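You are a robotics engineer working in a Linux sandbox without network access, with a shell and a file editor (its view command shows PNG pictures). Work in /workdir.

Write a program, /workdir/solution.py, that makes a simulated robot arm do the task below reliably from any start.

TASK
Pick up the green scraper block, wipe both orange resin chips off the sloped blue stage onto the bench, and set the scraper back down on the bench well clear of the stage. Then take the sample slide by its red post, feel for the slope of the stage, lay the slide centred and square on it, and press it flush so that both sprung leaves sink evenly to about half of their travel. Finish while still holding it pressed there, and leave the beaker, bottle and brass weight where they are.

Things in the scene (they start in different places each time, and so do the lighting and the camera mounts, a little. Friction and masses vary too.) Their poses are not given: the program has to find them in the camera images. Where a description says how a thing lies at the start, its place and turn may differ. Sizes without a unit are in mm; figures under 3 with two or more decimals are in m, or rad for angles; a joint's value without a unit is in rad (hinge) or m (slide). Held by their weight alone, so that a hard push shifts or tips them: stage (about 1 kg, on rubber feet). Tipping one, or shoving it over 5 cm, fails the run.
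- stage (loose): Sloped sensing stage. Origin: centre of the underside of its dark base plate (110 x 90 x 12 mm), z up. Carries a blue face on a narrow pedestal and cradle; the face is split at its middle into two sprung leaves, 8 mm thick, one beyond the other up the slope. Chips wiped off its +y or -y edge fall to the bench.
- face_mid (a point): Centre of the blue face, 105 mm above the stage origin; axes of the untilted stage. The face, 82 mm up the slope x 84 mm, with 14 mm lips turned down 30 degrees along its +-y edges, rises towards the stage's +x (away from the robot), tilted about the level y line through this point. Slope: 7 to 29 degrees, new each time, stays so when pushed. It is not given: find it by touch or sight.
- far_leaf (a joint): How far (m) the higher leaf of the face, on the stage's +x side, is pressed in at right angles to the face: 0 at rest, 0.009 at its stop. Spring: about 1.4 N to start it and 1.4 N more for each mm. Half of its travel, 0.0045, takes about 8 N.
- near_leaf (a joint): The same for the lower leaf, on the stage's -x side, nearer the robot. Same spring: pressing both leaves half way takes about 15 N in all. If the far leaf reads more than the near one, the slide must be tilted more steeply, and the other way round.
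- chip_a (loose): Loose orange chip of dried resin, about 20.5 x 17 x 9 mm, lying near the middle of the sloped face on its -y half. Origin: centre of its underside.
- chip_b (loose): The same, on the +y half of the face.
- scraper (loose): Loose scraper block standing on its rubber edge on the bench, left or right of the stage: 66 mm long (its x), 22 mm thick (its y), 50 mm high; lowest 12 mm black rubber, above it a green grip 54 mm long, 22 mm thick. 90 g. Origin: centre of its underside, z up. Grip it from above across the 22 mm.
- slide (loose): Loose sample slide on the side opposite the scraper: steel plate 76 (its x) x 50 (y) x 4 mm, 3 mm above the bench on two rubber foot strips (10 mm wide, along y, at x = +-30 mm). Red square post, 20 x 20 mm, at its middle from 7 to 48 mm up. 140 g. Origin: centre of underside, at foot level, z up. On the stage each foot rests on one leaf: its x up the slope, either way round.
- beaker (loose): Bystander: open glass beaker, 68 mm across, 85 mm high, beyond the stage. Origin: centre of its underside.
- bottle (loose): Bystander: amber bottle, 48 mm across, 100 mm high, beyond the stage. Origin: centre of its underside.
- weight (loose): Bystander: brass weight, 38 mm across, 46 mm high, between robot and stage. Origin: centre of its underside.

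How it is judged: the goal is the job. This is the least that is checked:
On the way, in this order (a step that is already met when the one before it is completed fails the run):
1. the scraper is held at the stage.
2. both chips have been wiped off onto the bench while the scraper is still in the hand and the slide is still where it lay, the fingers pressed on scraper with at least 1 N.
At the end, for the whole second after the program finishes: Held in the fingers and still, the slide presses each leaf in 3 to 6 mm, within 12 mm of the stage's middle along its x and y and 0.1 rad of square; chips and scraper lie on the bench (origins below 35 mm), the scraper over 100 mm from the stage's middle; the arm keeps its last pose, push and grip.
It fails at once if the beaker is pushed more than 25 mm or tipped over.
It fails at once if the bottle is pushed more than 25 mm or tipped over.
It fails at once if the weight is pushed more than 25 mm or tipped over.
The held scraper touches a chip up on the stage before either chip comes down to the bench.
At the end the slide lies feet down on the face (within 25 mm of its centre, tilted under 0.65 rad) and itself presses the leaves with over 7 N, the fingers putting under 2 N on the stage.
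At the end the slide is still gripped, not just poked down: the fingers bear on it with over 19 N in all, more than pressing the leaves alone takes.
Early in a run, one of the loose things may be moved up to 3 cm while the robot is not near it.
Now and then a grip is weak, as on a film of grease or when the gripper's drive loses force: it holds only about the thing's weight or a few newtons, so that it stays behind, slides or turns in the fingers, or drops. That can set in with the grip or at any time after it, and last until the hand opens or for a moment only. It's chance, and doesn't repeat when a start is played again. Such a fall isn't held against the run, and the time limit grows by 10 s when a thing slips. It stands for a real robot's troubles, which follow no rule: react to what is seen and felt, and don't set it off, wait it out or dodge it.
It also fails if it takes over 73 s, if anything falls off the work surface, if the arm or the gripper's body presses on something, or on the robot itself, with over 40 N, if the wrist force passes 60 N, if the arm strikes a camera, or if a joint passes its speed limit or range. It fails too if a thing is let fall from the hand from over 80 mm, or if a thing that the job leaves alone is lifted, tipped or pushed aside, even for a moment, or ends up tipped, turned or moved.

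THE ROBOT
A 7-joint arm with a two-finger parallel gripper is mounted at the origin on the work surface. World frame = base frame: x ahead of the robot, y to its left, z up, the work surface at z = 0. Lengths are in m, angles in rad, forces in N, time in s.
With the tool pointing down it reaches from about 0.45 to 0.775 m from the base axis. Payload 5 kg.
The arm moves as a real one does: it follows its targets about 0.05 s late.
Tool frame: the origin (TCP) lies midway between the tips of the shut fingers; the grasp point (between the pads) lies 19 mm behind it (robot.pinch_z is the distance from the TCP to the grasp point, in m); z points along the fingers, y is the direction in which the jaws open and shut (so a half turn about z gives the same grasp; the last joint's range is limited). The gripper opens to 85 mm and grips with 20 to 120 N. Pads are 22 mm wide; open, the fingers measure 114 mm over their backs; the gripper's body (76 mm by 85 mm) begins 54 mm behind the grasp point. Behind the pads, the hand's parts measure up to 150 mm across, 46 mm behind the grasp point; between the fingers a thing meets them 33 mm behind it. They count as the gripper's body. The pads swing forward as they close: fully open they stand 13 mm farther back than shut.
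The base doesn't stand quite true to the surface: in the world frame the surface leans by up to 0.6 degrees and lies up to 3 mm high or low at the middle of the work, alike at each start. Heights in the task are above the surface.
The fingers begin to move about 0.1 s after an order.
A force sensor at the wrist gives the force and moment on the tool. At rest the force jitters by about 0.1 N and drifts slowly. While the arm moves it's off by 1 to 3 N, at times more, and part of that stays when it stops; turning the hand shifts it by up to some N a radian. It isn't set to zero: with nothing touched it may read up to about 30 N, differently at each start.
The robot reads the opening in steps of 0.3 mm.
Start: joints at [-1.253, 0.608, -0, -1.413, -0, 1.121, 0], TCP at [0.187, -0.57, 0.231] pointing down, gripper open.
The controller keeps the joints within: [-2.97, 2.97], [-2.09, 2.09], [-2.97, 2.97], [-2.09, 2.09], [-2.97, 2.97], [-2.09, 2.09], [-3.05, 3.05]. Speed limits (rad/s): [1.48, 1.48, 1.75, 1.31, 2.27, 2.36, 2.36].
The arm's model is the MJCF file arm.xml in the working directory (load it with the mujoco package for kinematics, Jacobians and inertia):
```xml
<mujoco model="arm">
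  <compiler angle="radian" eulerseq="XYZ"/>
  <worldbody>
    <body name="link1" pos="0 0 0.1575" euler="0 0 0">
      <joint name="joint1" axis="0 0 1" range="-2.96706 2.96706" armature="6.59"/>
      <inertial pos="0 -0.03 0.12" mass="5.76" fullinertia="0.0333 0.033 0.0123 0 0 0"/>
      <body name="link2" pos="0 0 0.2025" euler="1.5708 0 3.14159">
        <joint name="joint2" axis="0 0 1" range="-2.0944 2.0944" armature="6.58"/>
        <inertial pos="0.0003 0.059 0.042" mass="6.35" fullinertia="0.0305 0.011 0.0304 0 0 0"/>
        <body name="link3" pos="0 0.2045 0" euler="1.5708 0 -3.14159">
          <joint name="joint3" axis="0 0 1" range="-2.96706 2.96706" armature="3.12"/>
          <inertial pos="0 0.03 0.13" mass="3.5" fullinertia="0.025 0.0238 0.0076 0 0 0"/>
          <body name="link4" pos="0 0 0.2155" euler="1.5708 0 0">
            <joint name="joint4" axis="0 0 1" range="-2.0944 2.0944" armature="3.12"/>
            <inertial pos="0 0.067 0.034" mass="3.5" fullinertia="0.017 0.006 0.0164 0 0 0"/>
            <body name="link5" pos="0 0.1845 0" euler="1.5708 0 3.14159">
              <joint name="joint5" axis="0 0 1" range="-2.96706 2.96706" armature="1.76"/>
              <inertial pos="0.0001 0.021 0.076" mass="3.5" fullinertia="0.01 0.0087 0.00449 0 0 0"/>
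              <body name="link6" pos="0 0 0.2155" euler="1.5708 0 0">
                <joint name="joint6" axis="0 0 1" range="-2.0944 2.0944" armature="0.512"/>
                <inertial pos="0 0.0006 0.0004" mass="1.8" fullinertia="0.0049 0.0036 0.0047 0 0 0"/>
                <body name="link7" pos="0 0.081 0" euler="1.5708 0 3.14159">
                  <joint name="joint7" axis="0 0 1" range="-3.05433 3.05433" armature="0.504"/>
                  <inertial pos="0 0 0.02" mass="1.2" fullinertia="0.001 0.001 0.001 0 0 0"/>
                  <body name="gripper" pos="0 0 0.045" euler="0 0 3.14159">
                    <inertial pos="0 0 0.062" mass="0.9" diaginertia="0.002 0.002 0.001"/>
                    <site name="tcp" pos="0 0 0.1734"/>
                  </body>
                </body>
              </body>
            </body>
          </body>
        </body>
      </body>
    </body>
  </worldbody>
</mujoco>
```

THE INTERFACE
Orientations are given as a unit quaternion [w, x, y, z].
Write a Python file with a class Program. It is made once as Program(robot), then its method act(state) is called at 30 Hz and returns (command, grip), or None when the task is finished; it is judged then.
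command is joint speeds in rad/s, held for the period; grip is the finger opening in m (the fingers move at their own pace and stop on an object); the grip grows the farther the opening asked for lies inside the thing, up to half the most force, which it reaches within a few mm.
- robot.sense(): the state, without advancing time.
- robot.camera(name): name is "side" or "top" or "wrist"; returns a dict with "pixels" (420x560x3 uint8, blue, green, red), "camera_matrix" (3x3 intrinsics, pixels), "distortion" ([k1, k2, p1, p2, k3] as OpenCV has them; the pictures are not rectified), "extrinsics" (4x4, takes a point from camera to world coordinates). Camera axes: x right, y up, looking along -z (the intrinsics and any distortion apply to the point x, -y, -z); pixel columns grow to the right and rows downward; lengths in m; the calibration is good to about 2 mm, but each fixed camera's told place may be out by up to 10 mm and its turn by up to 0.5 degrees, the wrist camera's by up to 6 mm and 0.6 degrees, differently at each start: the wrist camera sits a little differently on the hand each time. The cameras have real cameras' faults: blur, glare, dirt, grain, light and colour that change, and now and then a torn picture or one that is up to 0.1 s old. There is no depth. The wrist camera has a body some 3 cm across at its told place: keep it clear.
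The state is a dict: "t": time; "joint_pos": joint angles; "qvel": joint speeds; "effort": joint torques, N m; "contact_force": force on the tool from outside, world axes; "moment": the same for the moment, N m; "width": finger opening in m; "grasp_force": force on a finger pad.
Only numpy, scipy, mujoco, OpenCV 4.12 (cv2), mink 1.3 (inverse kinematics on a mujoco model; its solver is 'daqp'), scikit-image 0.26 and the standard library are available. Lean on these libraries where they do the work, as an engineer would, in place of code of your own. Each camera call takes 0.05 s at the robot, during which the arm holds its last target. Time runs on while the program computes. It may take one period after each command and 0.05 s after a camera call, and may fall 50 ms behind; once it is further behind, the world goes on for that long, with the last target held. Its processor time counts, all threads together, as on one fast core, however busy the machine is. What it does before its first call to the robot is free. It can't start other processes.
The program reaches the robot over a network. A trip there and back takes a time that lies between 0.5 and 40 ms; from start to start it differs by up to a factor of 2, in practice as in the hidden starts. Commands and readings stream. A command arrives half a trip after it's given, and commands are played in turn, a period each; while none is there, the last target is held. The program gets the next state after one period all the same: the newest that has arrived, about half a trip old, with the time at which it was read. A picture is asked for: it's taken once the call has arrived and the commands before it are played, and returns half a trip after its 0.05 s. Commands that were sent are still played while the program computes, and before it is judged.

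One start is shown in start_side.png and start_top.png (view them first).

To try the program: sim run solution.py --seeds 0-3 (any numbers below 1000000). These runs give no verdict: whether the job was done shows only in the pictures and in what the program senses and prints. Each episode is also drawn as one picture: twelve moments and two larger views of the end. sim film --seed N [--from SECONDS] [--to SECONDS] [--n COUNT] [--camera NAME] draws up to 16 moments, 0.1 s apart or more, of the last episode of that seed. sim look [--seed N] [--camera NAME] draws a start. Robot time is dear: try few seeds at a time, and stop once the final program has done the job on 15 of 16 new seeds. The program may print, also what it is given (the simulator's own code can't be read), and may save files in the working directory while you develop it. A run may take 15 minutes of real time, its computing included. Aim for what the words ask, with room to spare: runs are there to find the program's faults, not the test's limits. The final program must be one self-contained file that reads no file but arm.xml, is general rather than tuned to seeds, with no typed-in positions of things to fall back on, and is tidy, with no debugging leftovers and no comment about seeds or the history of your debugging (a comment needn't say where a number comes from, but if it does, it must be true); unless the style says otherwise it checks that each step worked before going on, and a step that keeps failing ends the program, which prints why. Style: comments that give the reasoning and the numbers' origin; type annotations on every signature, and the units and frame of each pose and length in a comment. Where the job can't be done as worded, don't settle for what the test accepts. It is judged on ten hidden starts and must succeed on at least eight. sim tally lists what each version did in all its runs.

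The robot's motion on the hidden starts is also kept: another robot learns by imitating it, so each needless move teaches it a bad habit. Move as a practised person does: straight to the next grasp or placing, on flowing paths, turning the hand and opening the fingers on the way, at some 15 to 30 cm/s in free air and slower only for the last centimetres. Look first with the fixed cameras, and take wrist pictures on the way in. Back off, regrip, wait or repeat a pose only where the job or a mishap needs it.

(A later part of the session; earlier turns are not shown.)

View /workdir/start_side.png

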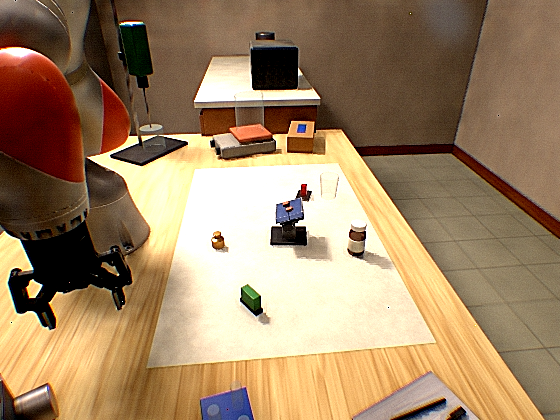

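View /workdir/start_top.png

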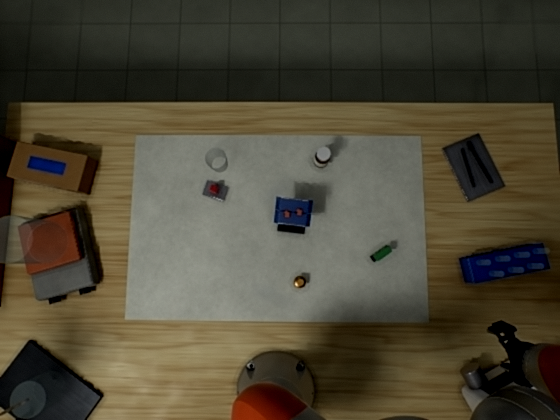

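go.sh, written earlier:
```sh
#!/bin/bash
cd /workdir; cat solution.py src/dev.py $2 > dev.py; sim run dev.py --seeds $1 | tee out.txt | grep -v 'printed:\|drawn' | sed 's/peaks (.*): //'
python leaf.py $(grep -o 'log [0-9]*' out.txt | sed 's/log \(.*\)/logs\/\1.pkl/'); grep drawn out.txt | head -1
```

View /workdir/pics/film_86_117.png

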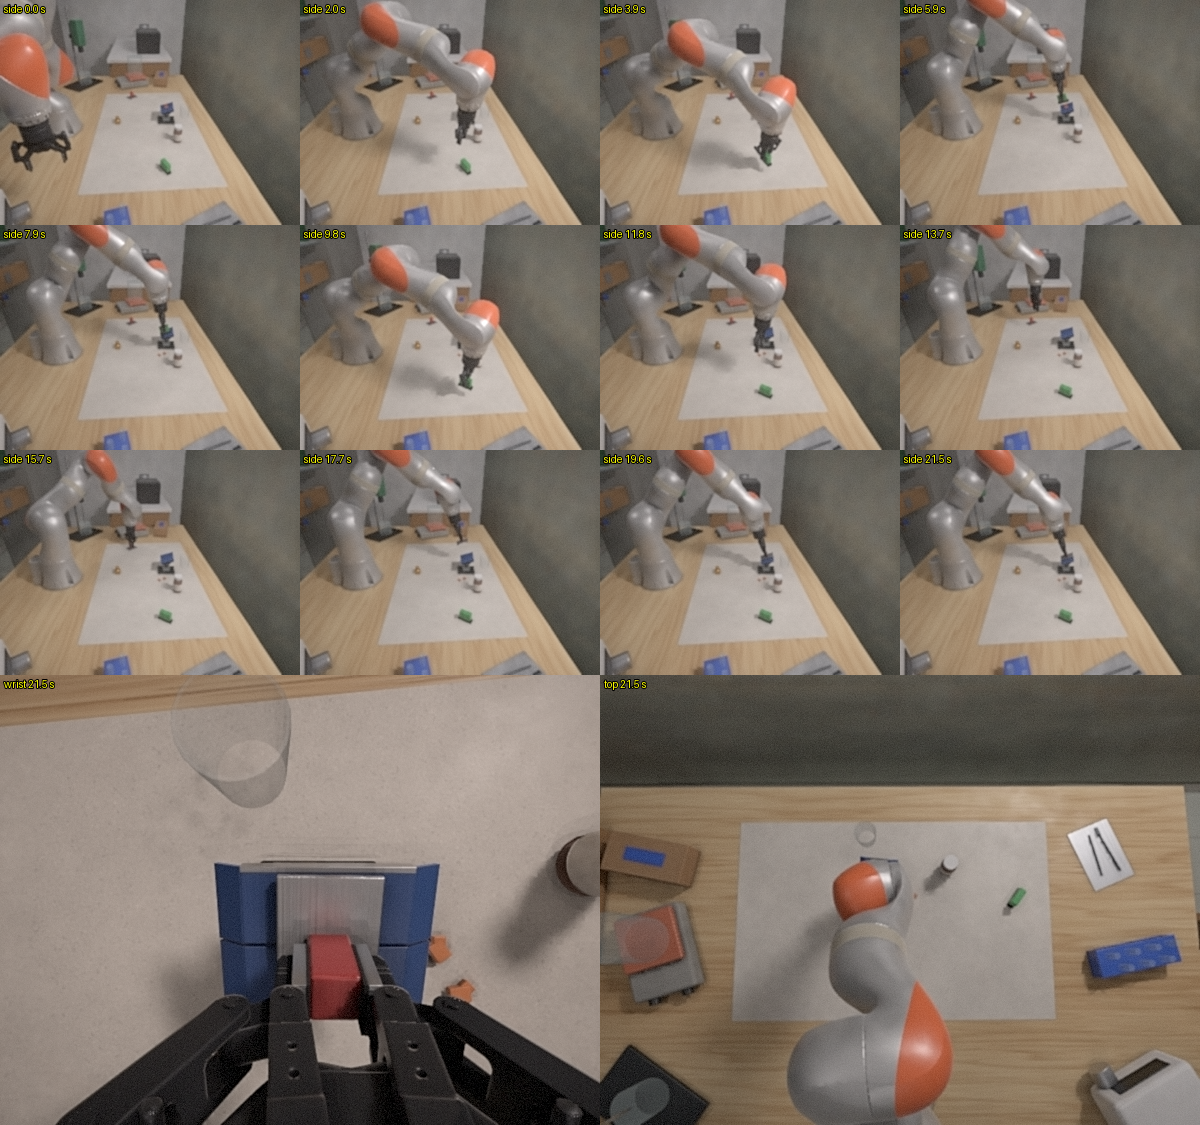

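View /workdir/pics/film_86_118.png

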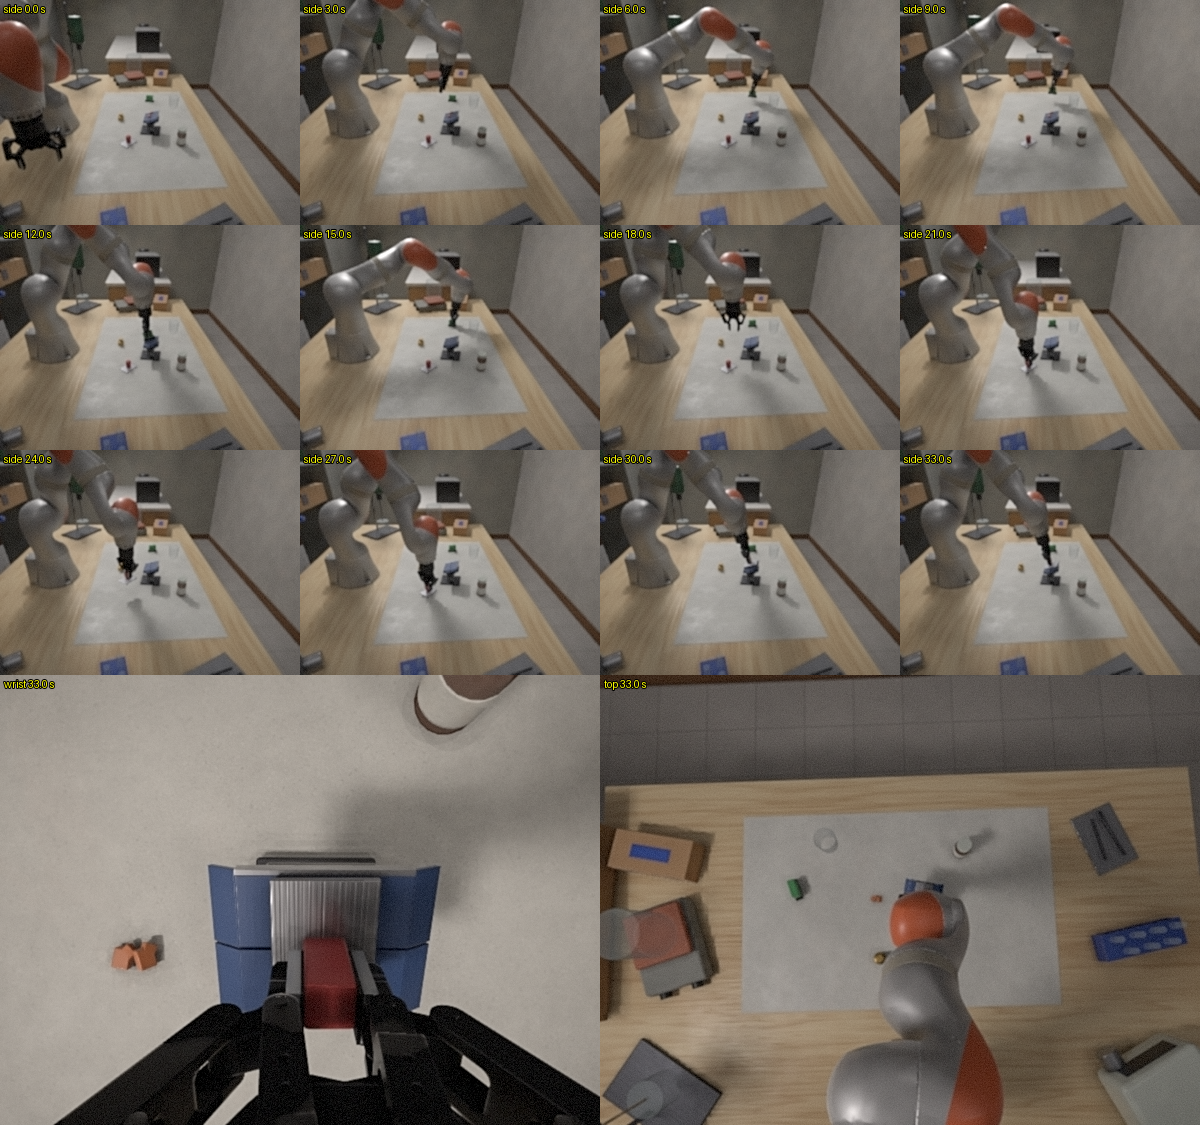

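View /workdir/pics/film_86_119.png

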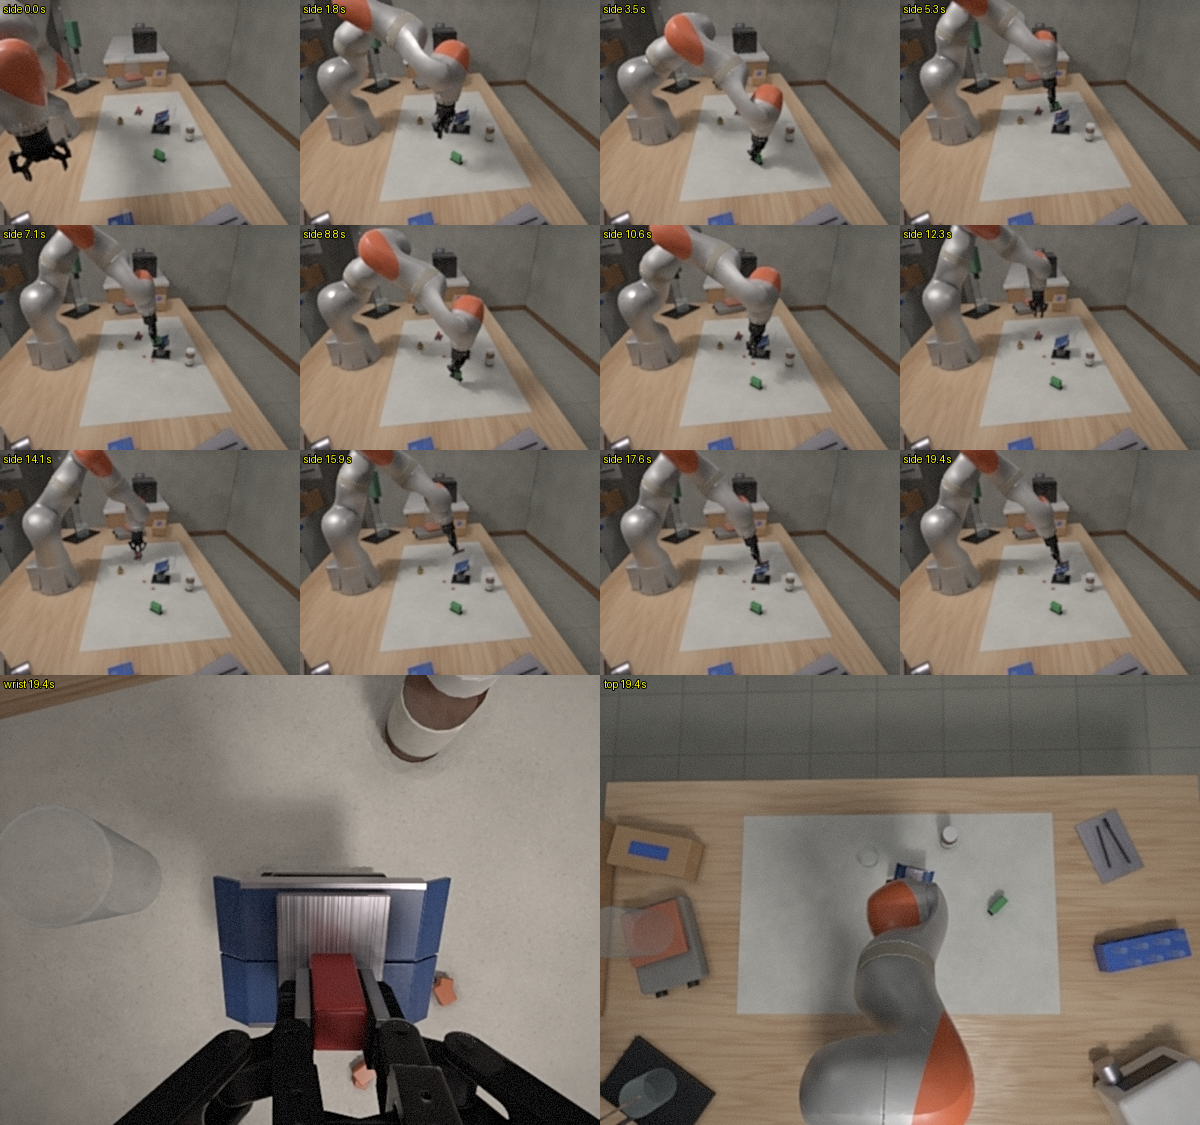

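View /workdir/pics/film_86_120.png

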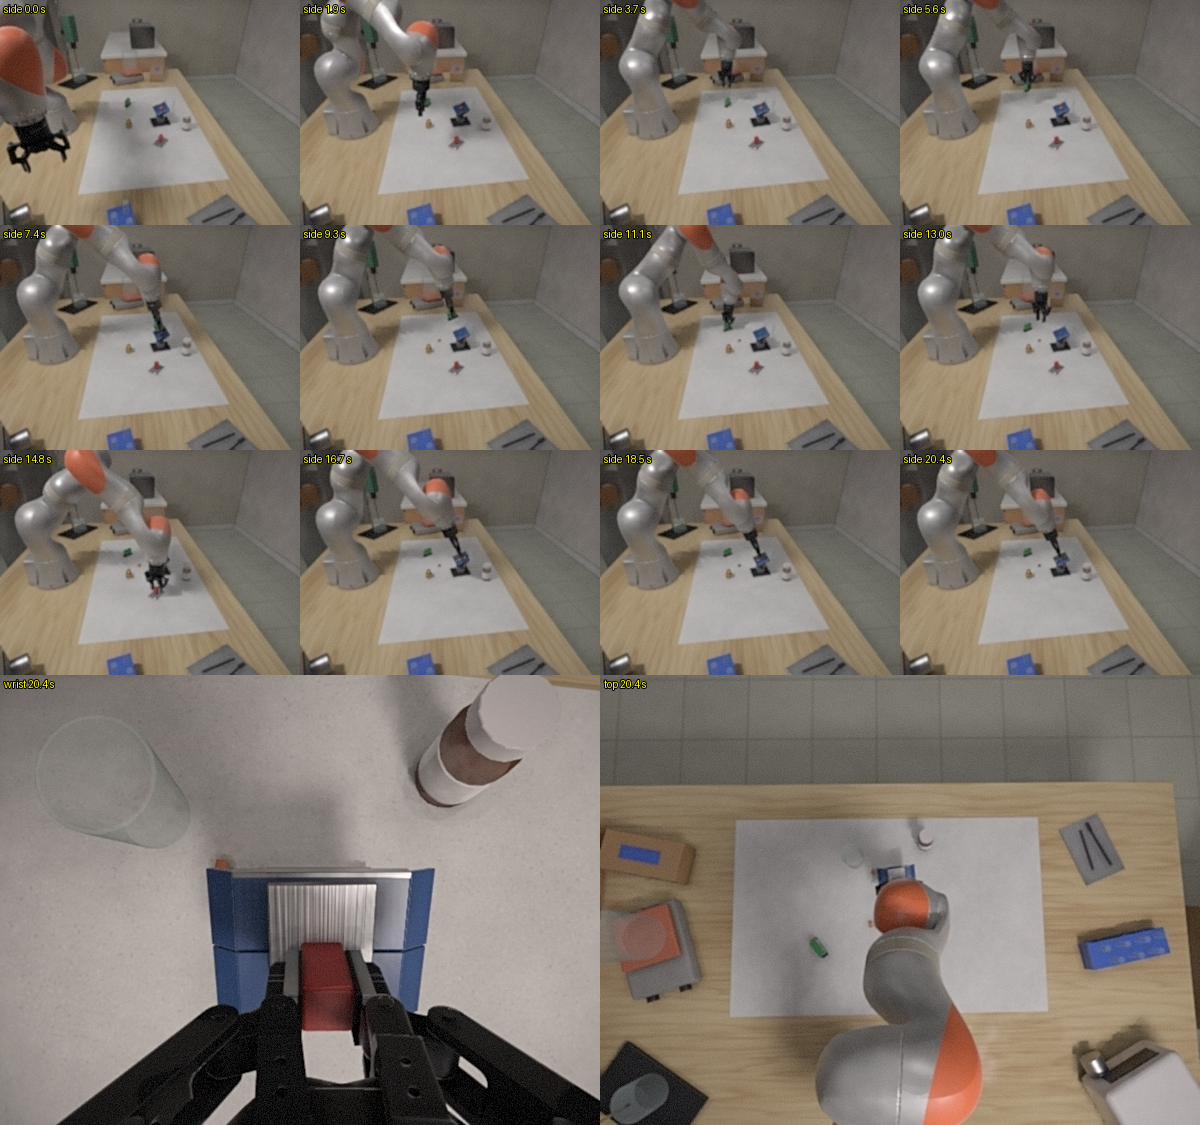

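```bash
cd /workdir && sim run solution.py --seeds 121-125; ./go.sh 118; P=$(grep -o 'log [0-9]*' out.txt | cut -d' ' -f2); python - <<E
import pickle,numpy as np
L=pickle.load(open('logs/$P.pkl','rb'))
for n in ('scraper','slide'):
    g=np.array([s[0]['grasp_force'] for s in L['st'] if s[5]==n]);print(n,np.percentile(g,[0,1,5,50,100]).round(1))
E
```

```text
seed 121: ran (21.99 s, 0.05 s of it while the program computed)
  peaks (forces smoothed over 0.04 s; joint_speed as a share of its limit): {'wrist_N': 14.04, 'joint_speed': 0.53}
  printed:
      9.1 s: the face is bare
     20.6 s: the slide is pressed with 15.1 N, the leaves 0.2 mm apart
seed 122: ran (21.62 s, 0.05 s of it while the program computed)
  peaks (forces smoothed over 0.04 s; joint_speed as a share of its limit): {'wrist_N': 14.33, 'joint_speed': 0.69}
  printed:
      8.6 s: the face is bare
     20.3 s: the slide is pressed with 15.3 N, the leaves 0.3 mm apart
seed 123: ran (27.12 s)
  peaks (forces smoothed over 0.04 s; joint_speed as a share of its limit): {'wrist_N': 14.38, 'joint_speed': 0.58}
  printed:
      3.6 s: the grip on the scraper has gone weak
      6.8 s: the grip on the scraper has gone weak
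     13.8 s: the face is bare
     25.8 s: the slide is pressed with 15.3 N, the leaves 0.8 mm apart
seed 124: ran (21.31 s)
  peaks (forces smoothed over 0.04 s; joint_speed as a share of its limit): {'wrist_N': 13.8, 'joint_speed': 0.51}
  printed:
      9.3 s: the face is bare
     20.0 s: the slide is pressed with 15.1 N, the leaves 0.8 mm apart
seed 125: ran (27.12 s, 0.06 s of it while the program computed)
  peaks (forces smoothed over 0.04 s; joint_speed as a share of its limit): {'wrist_N': 14.33, 'joint_speed': 0.57}
  printed:
     10.2 s: the face is bare
     18.1 s: the grip on the slide has gone weak
     25.8 s: the slide is pressed with 15.0 N, the leaves 0.6 mm apart
seed 121 drawn, picture: /workdir/pics/film_91_121.png
seed 122 drawn, picture: /workdir/pics/film_91_122.png
seed 123 drawn, picture: /workdir/pics/film_91_123.png
seed 124 drawn, picture: /workdir/pics/film_91_124.png
seed 125 drawn, picture: /workdir/pics/film_91_125.png
5 run
seed 118: ran (22.5 s)
  {'wrist_N': 13.91, 'joint_speed': 0.84}
    log 13413
      9.5 s: the face is bare
       step -0.76
     21.1 s: the slide is pressed with 15.1 N, the leaves 0.8 mm apart
1 run
seed 118 drawn, picture: /workdir/pics/film_92_118.png
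scraper [58.6 58.6 58.6 58.8 60.7]
slide [58.3 58.5 58.5 58.6 60.6]
```

View /workdir/pics/film_91_121.png

View /workdir/pics/film_91_122.png

View /workdir/pics/film_91_123.png

View /workdir/pics/film_91_124.png

View /workdir/pics/film_91_125.png

```bash
cd /workdir && sim tally; grep -n -i 'seed\|debug\|todo\|open(' solution.py; python -m pyflakes solution.py 2>&1 | head; md5sum solution.py; sha1sum solution.py; sha256sum solution.py
```

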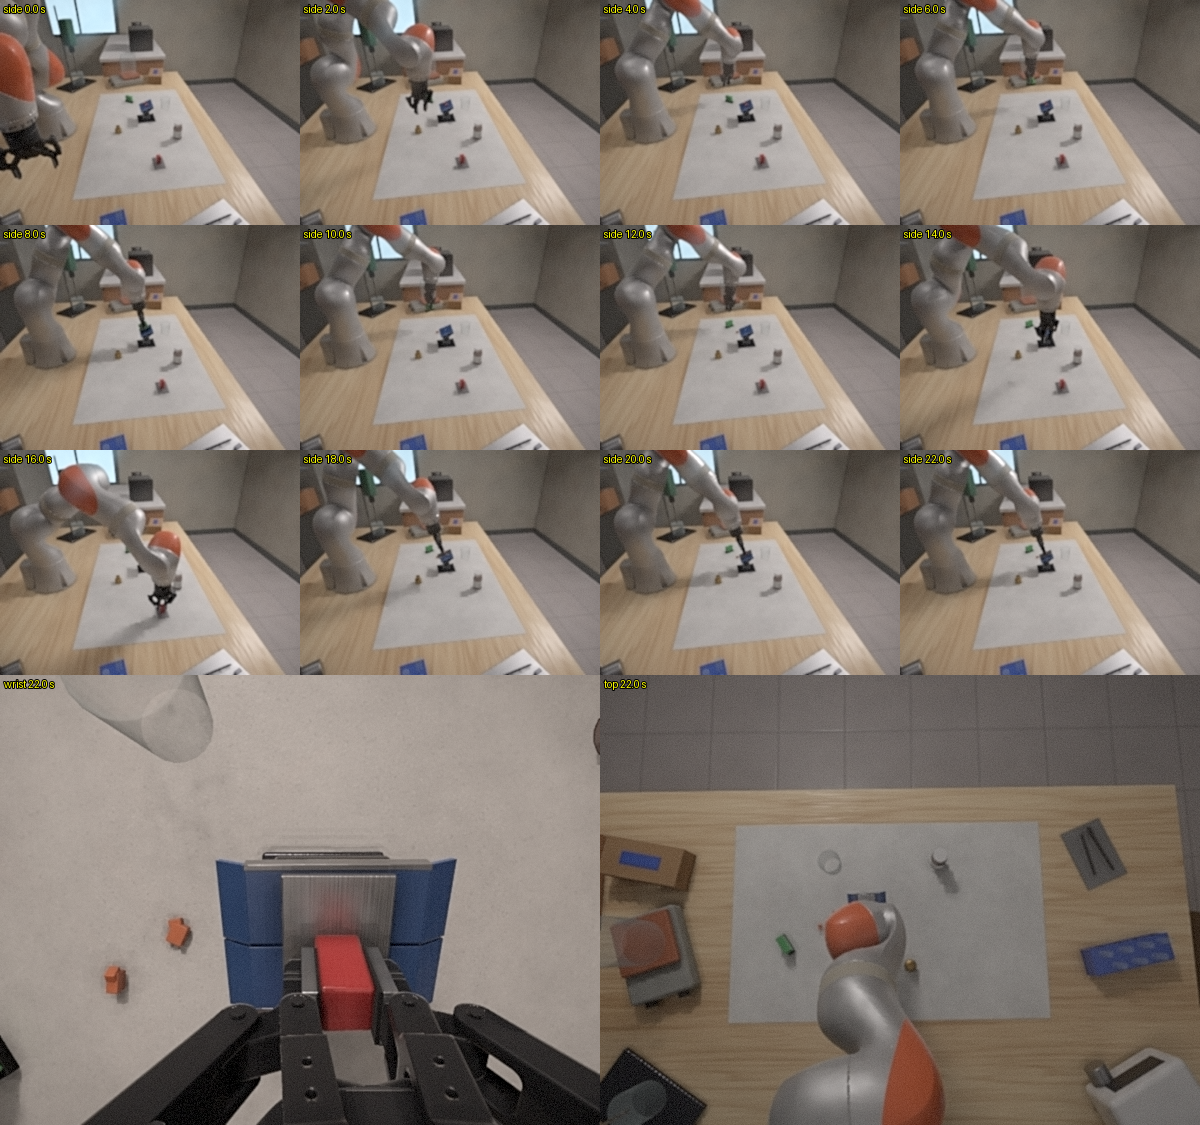

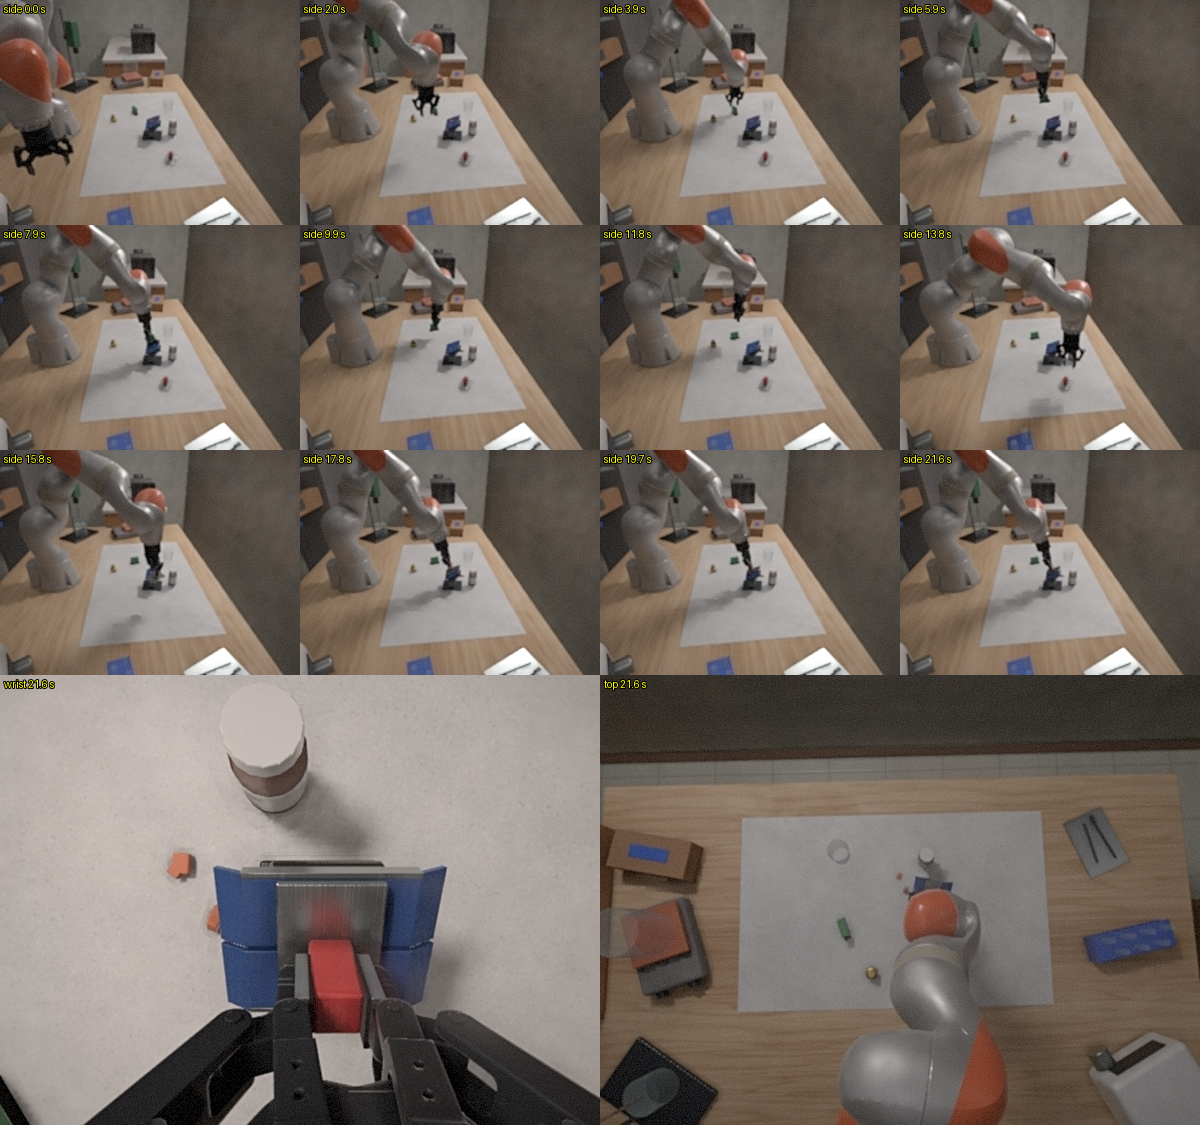

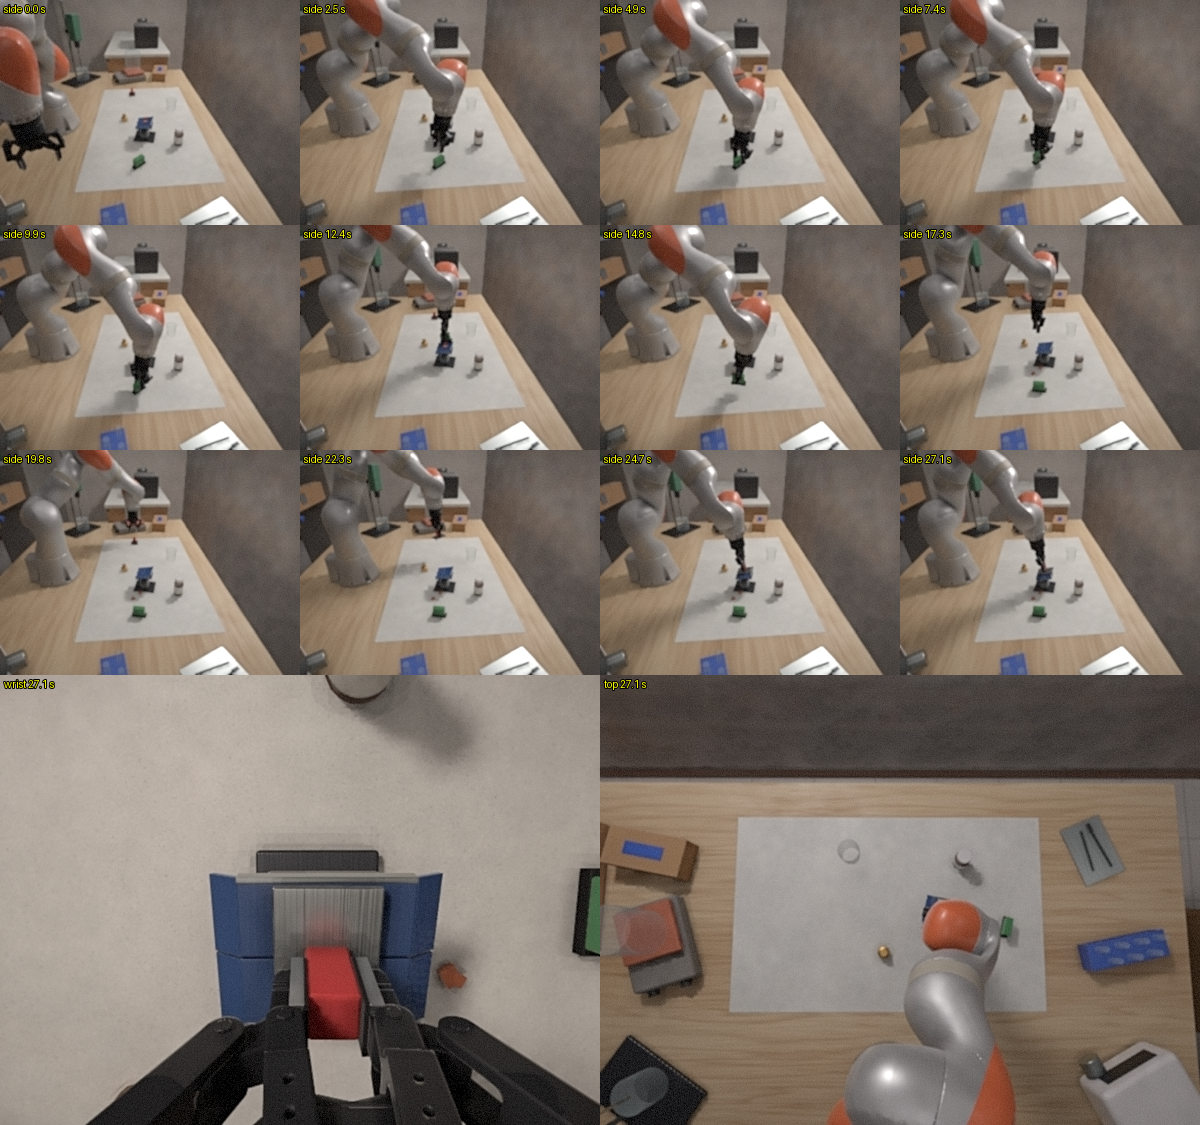

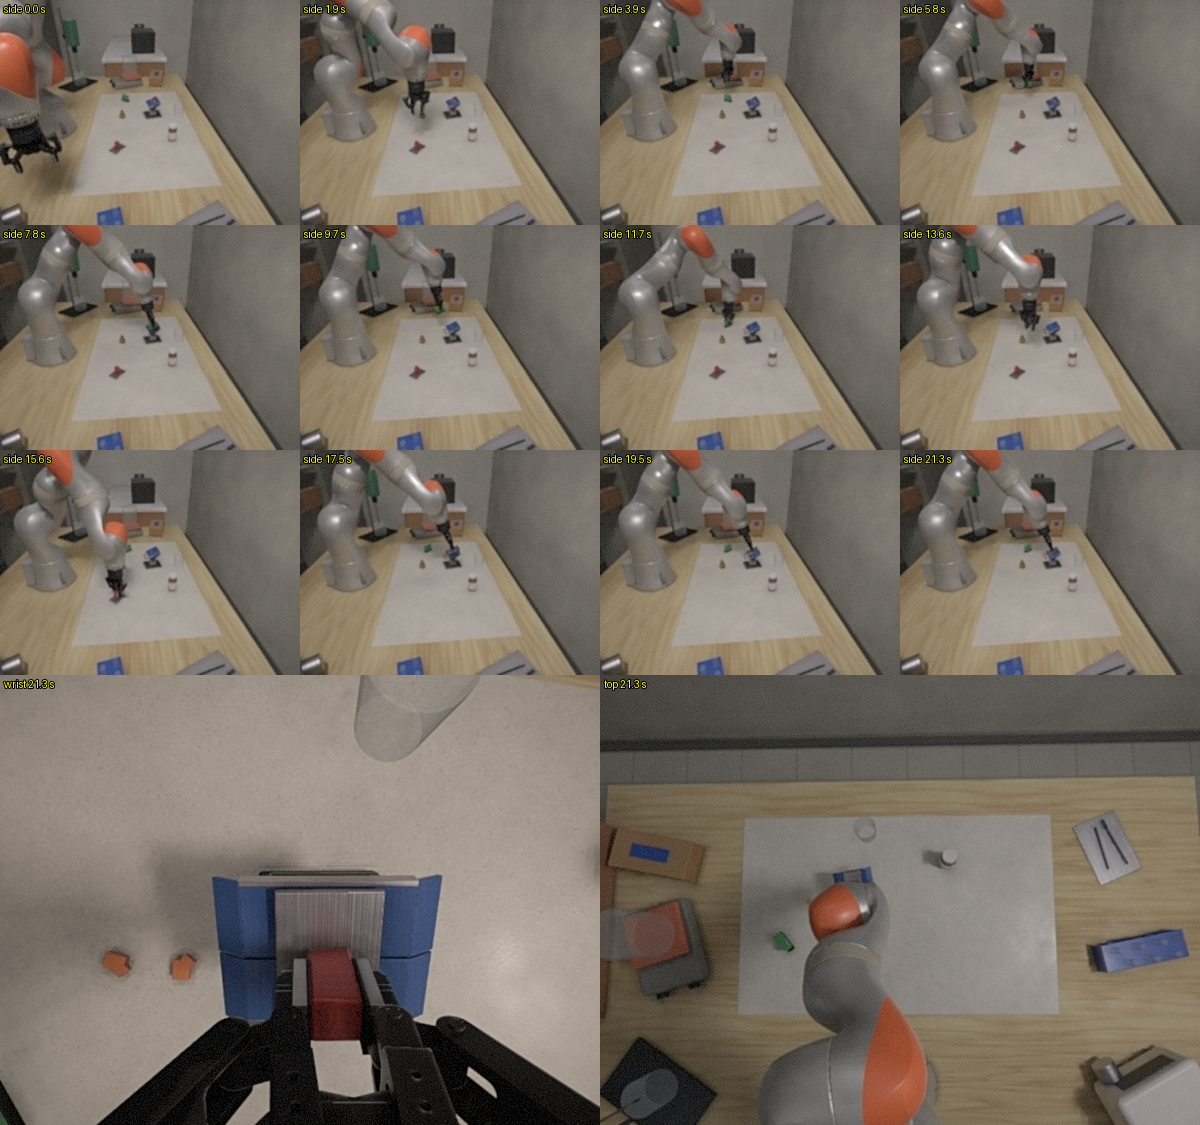

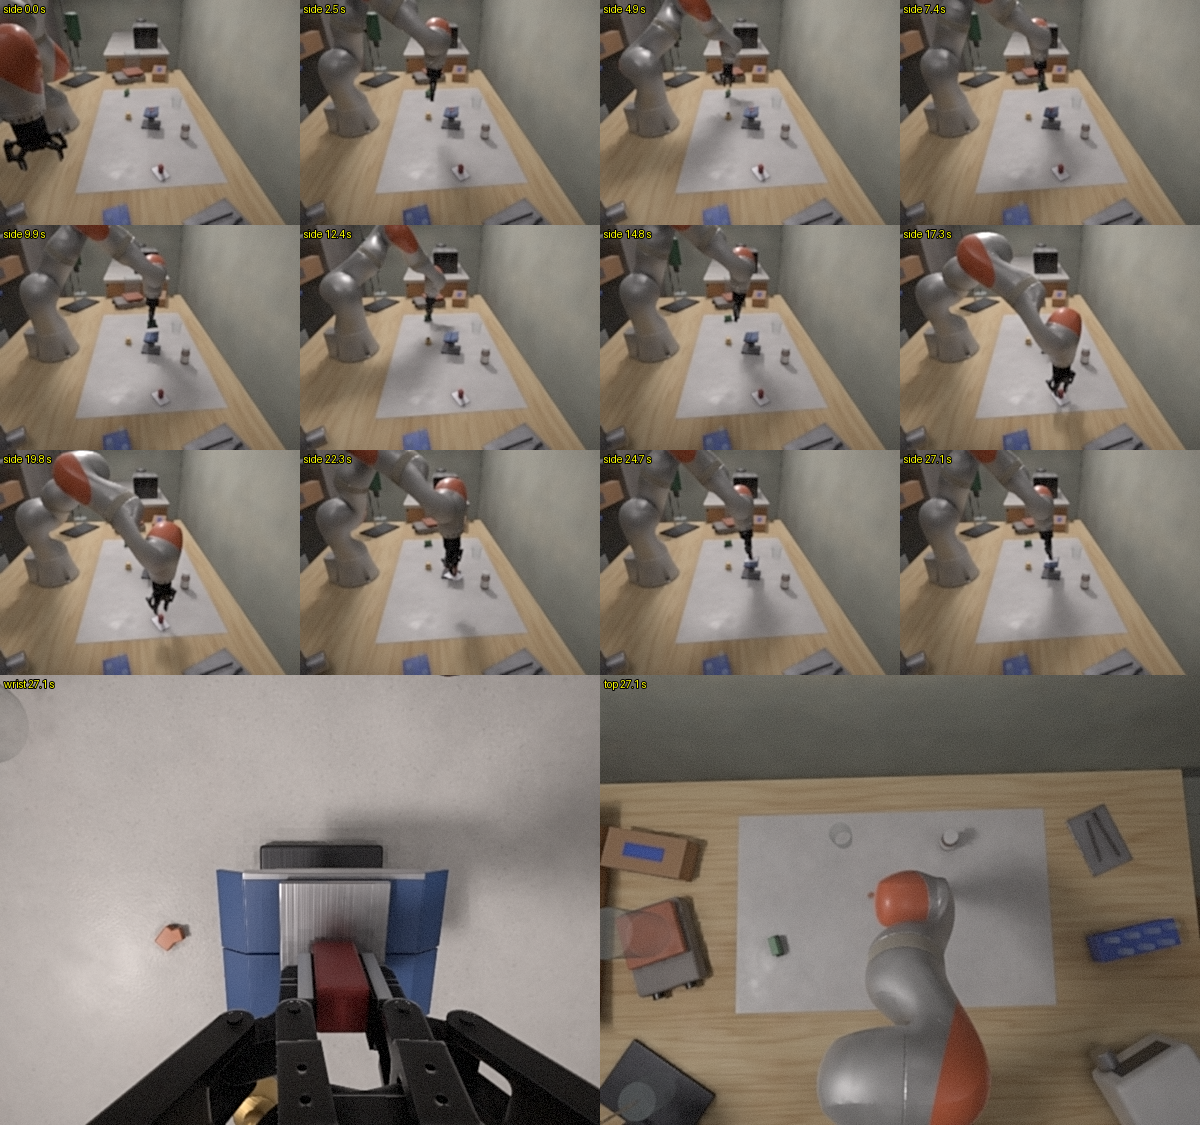

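```text
versions 1-7: 41 runs
version 8, dev.py: 2 runs, on seeds 17-18; peak wrist force 14 N, highest fall 3 mm, largest shift of a thing to be left alone 0 mm
version 9, dev.py: 4 runs, on seeds 19-22; peak wrist force 48 N, highest fall 135 mm, largest shift of a thing to be left alone 0 mm
version 10, dev.py: 2 runs, on seeds 17-18; peak wrist force 14 N, highest fall 56 mm, largest shift of a thing to be left alone 0 mm
version 11, dev.py: 2 runs, on seeds 21-22; peak wrist force 16 N, highest fall 123 mm, largest shift of a thing to be left alone 5 mm
version 12, dev.py: 1 runs, on seeds 17; peak wrist force 5 N, highest fall 0 mm, largest shift of a thing to be left alone 0 mm
version 13, dev.py: 4 runs, on seeds 17,23-25; peak wrist force 15 N, highest fall 66 mm, largest shift of a thing to be left alone 0 mm
version 14, dev.py: 4 runs, on seeds 17,23,25-26; peak wrist force 15 N, highest fall 67 mm, largest shift of a thing to be left alone 0 mm
version 15, dev.py: 4 runs, on seeds 26-29; peak wrist force 15 N, highest fall 66 mm, largest shift of a thing to be left alone 0 mm
version 16, solution.py: 10 runs, on seeds 100-109; peak wrist force 15 N, highest fall 68 mm, largest shift of a thing to be left alone 0 mm
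version 17, dev.py: 1 runs, on seeds 104; peak wrist force 3 N, highest fall 0 mm, largest shift of a thing to be left alone 0 mm
version 18, solution.py as it stands: 16 runs, on seeds 110-125; peak wrist force 15 N, highest fall 76 mm, largest shift of a thing to be left alone 0 mm
version 19, dev.py: 1 runs, on seeds 118; peak wrist force 14 N, highest fall 58 mm, largest shift of a thing to be left alone 0 mm
4a0f76bf9857d6a17c387c62c255e6d2  solution.py
dca8e001900153cec429799e0026466699f01653  solution.py
7ac1ee910c41d8998168ce1257d22c4b26b3f8dc0b2f2b1c1d5c34e21b108da5  solution.py
```

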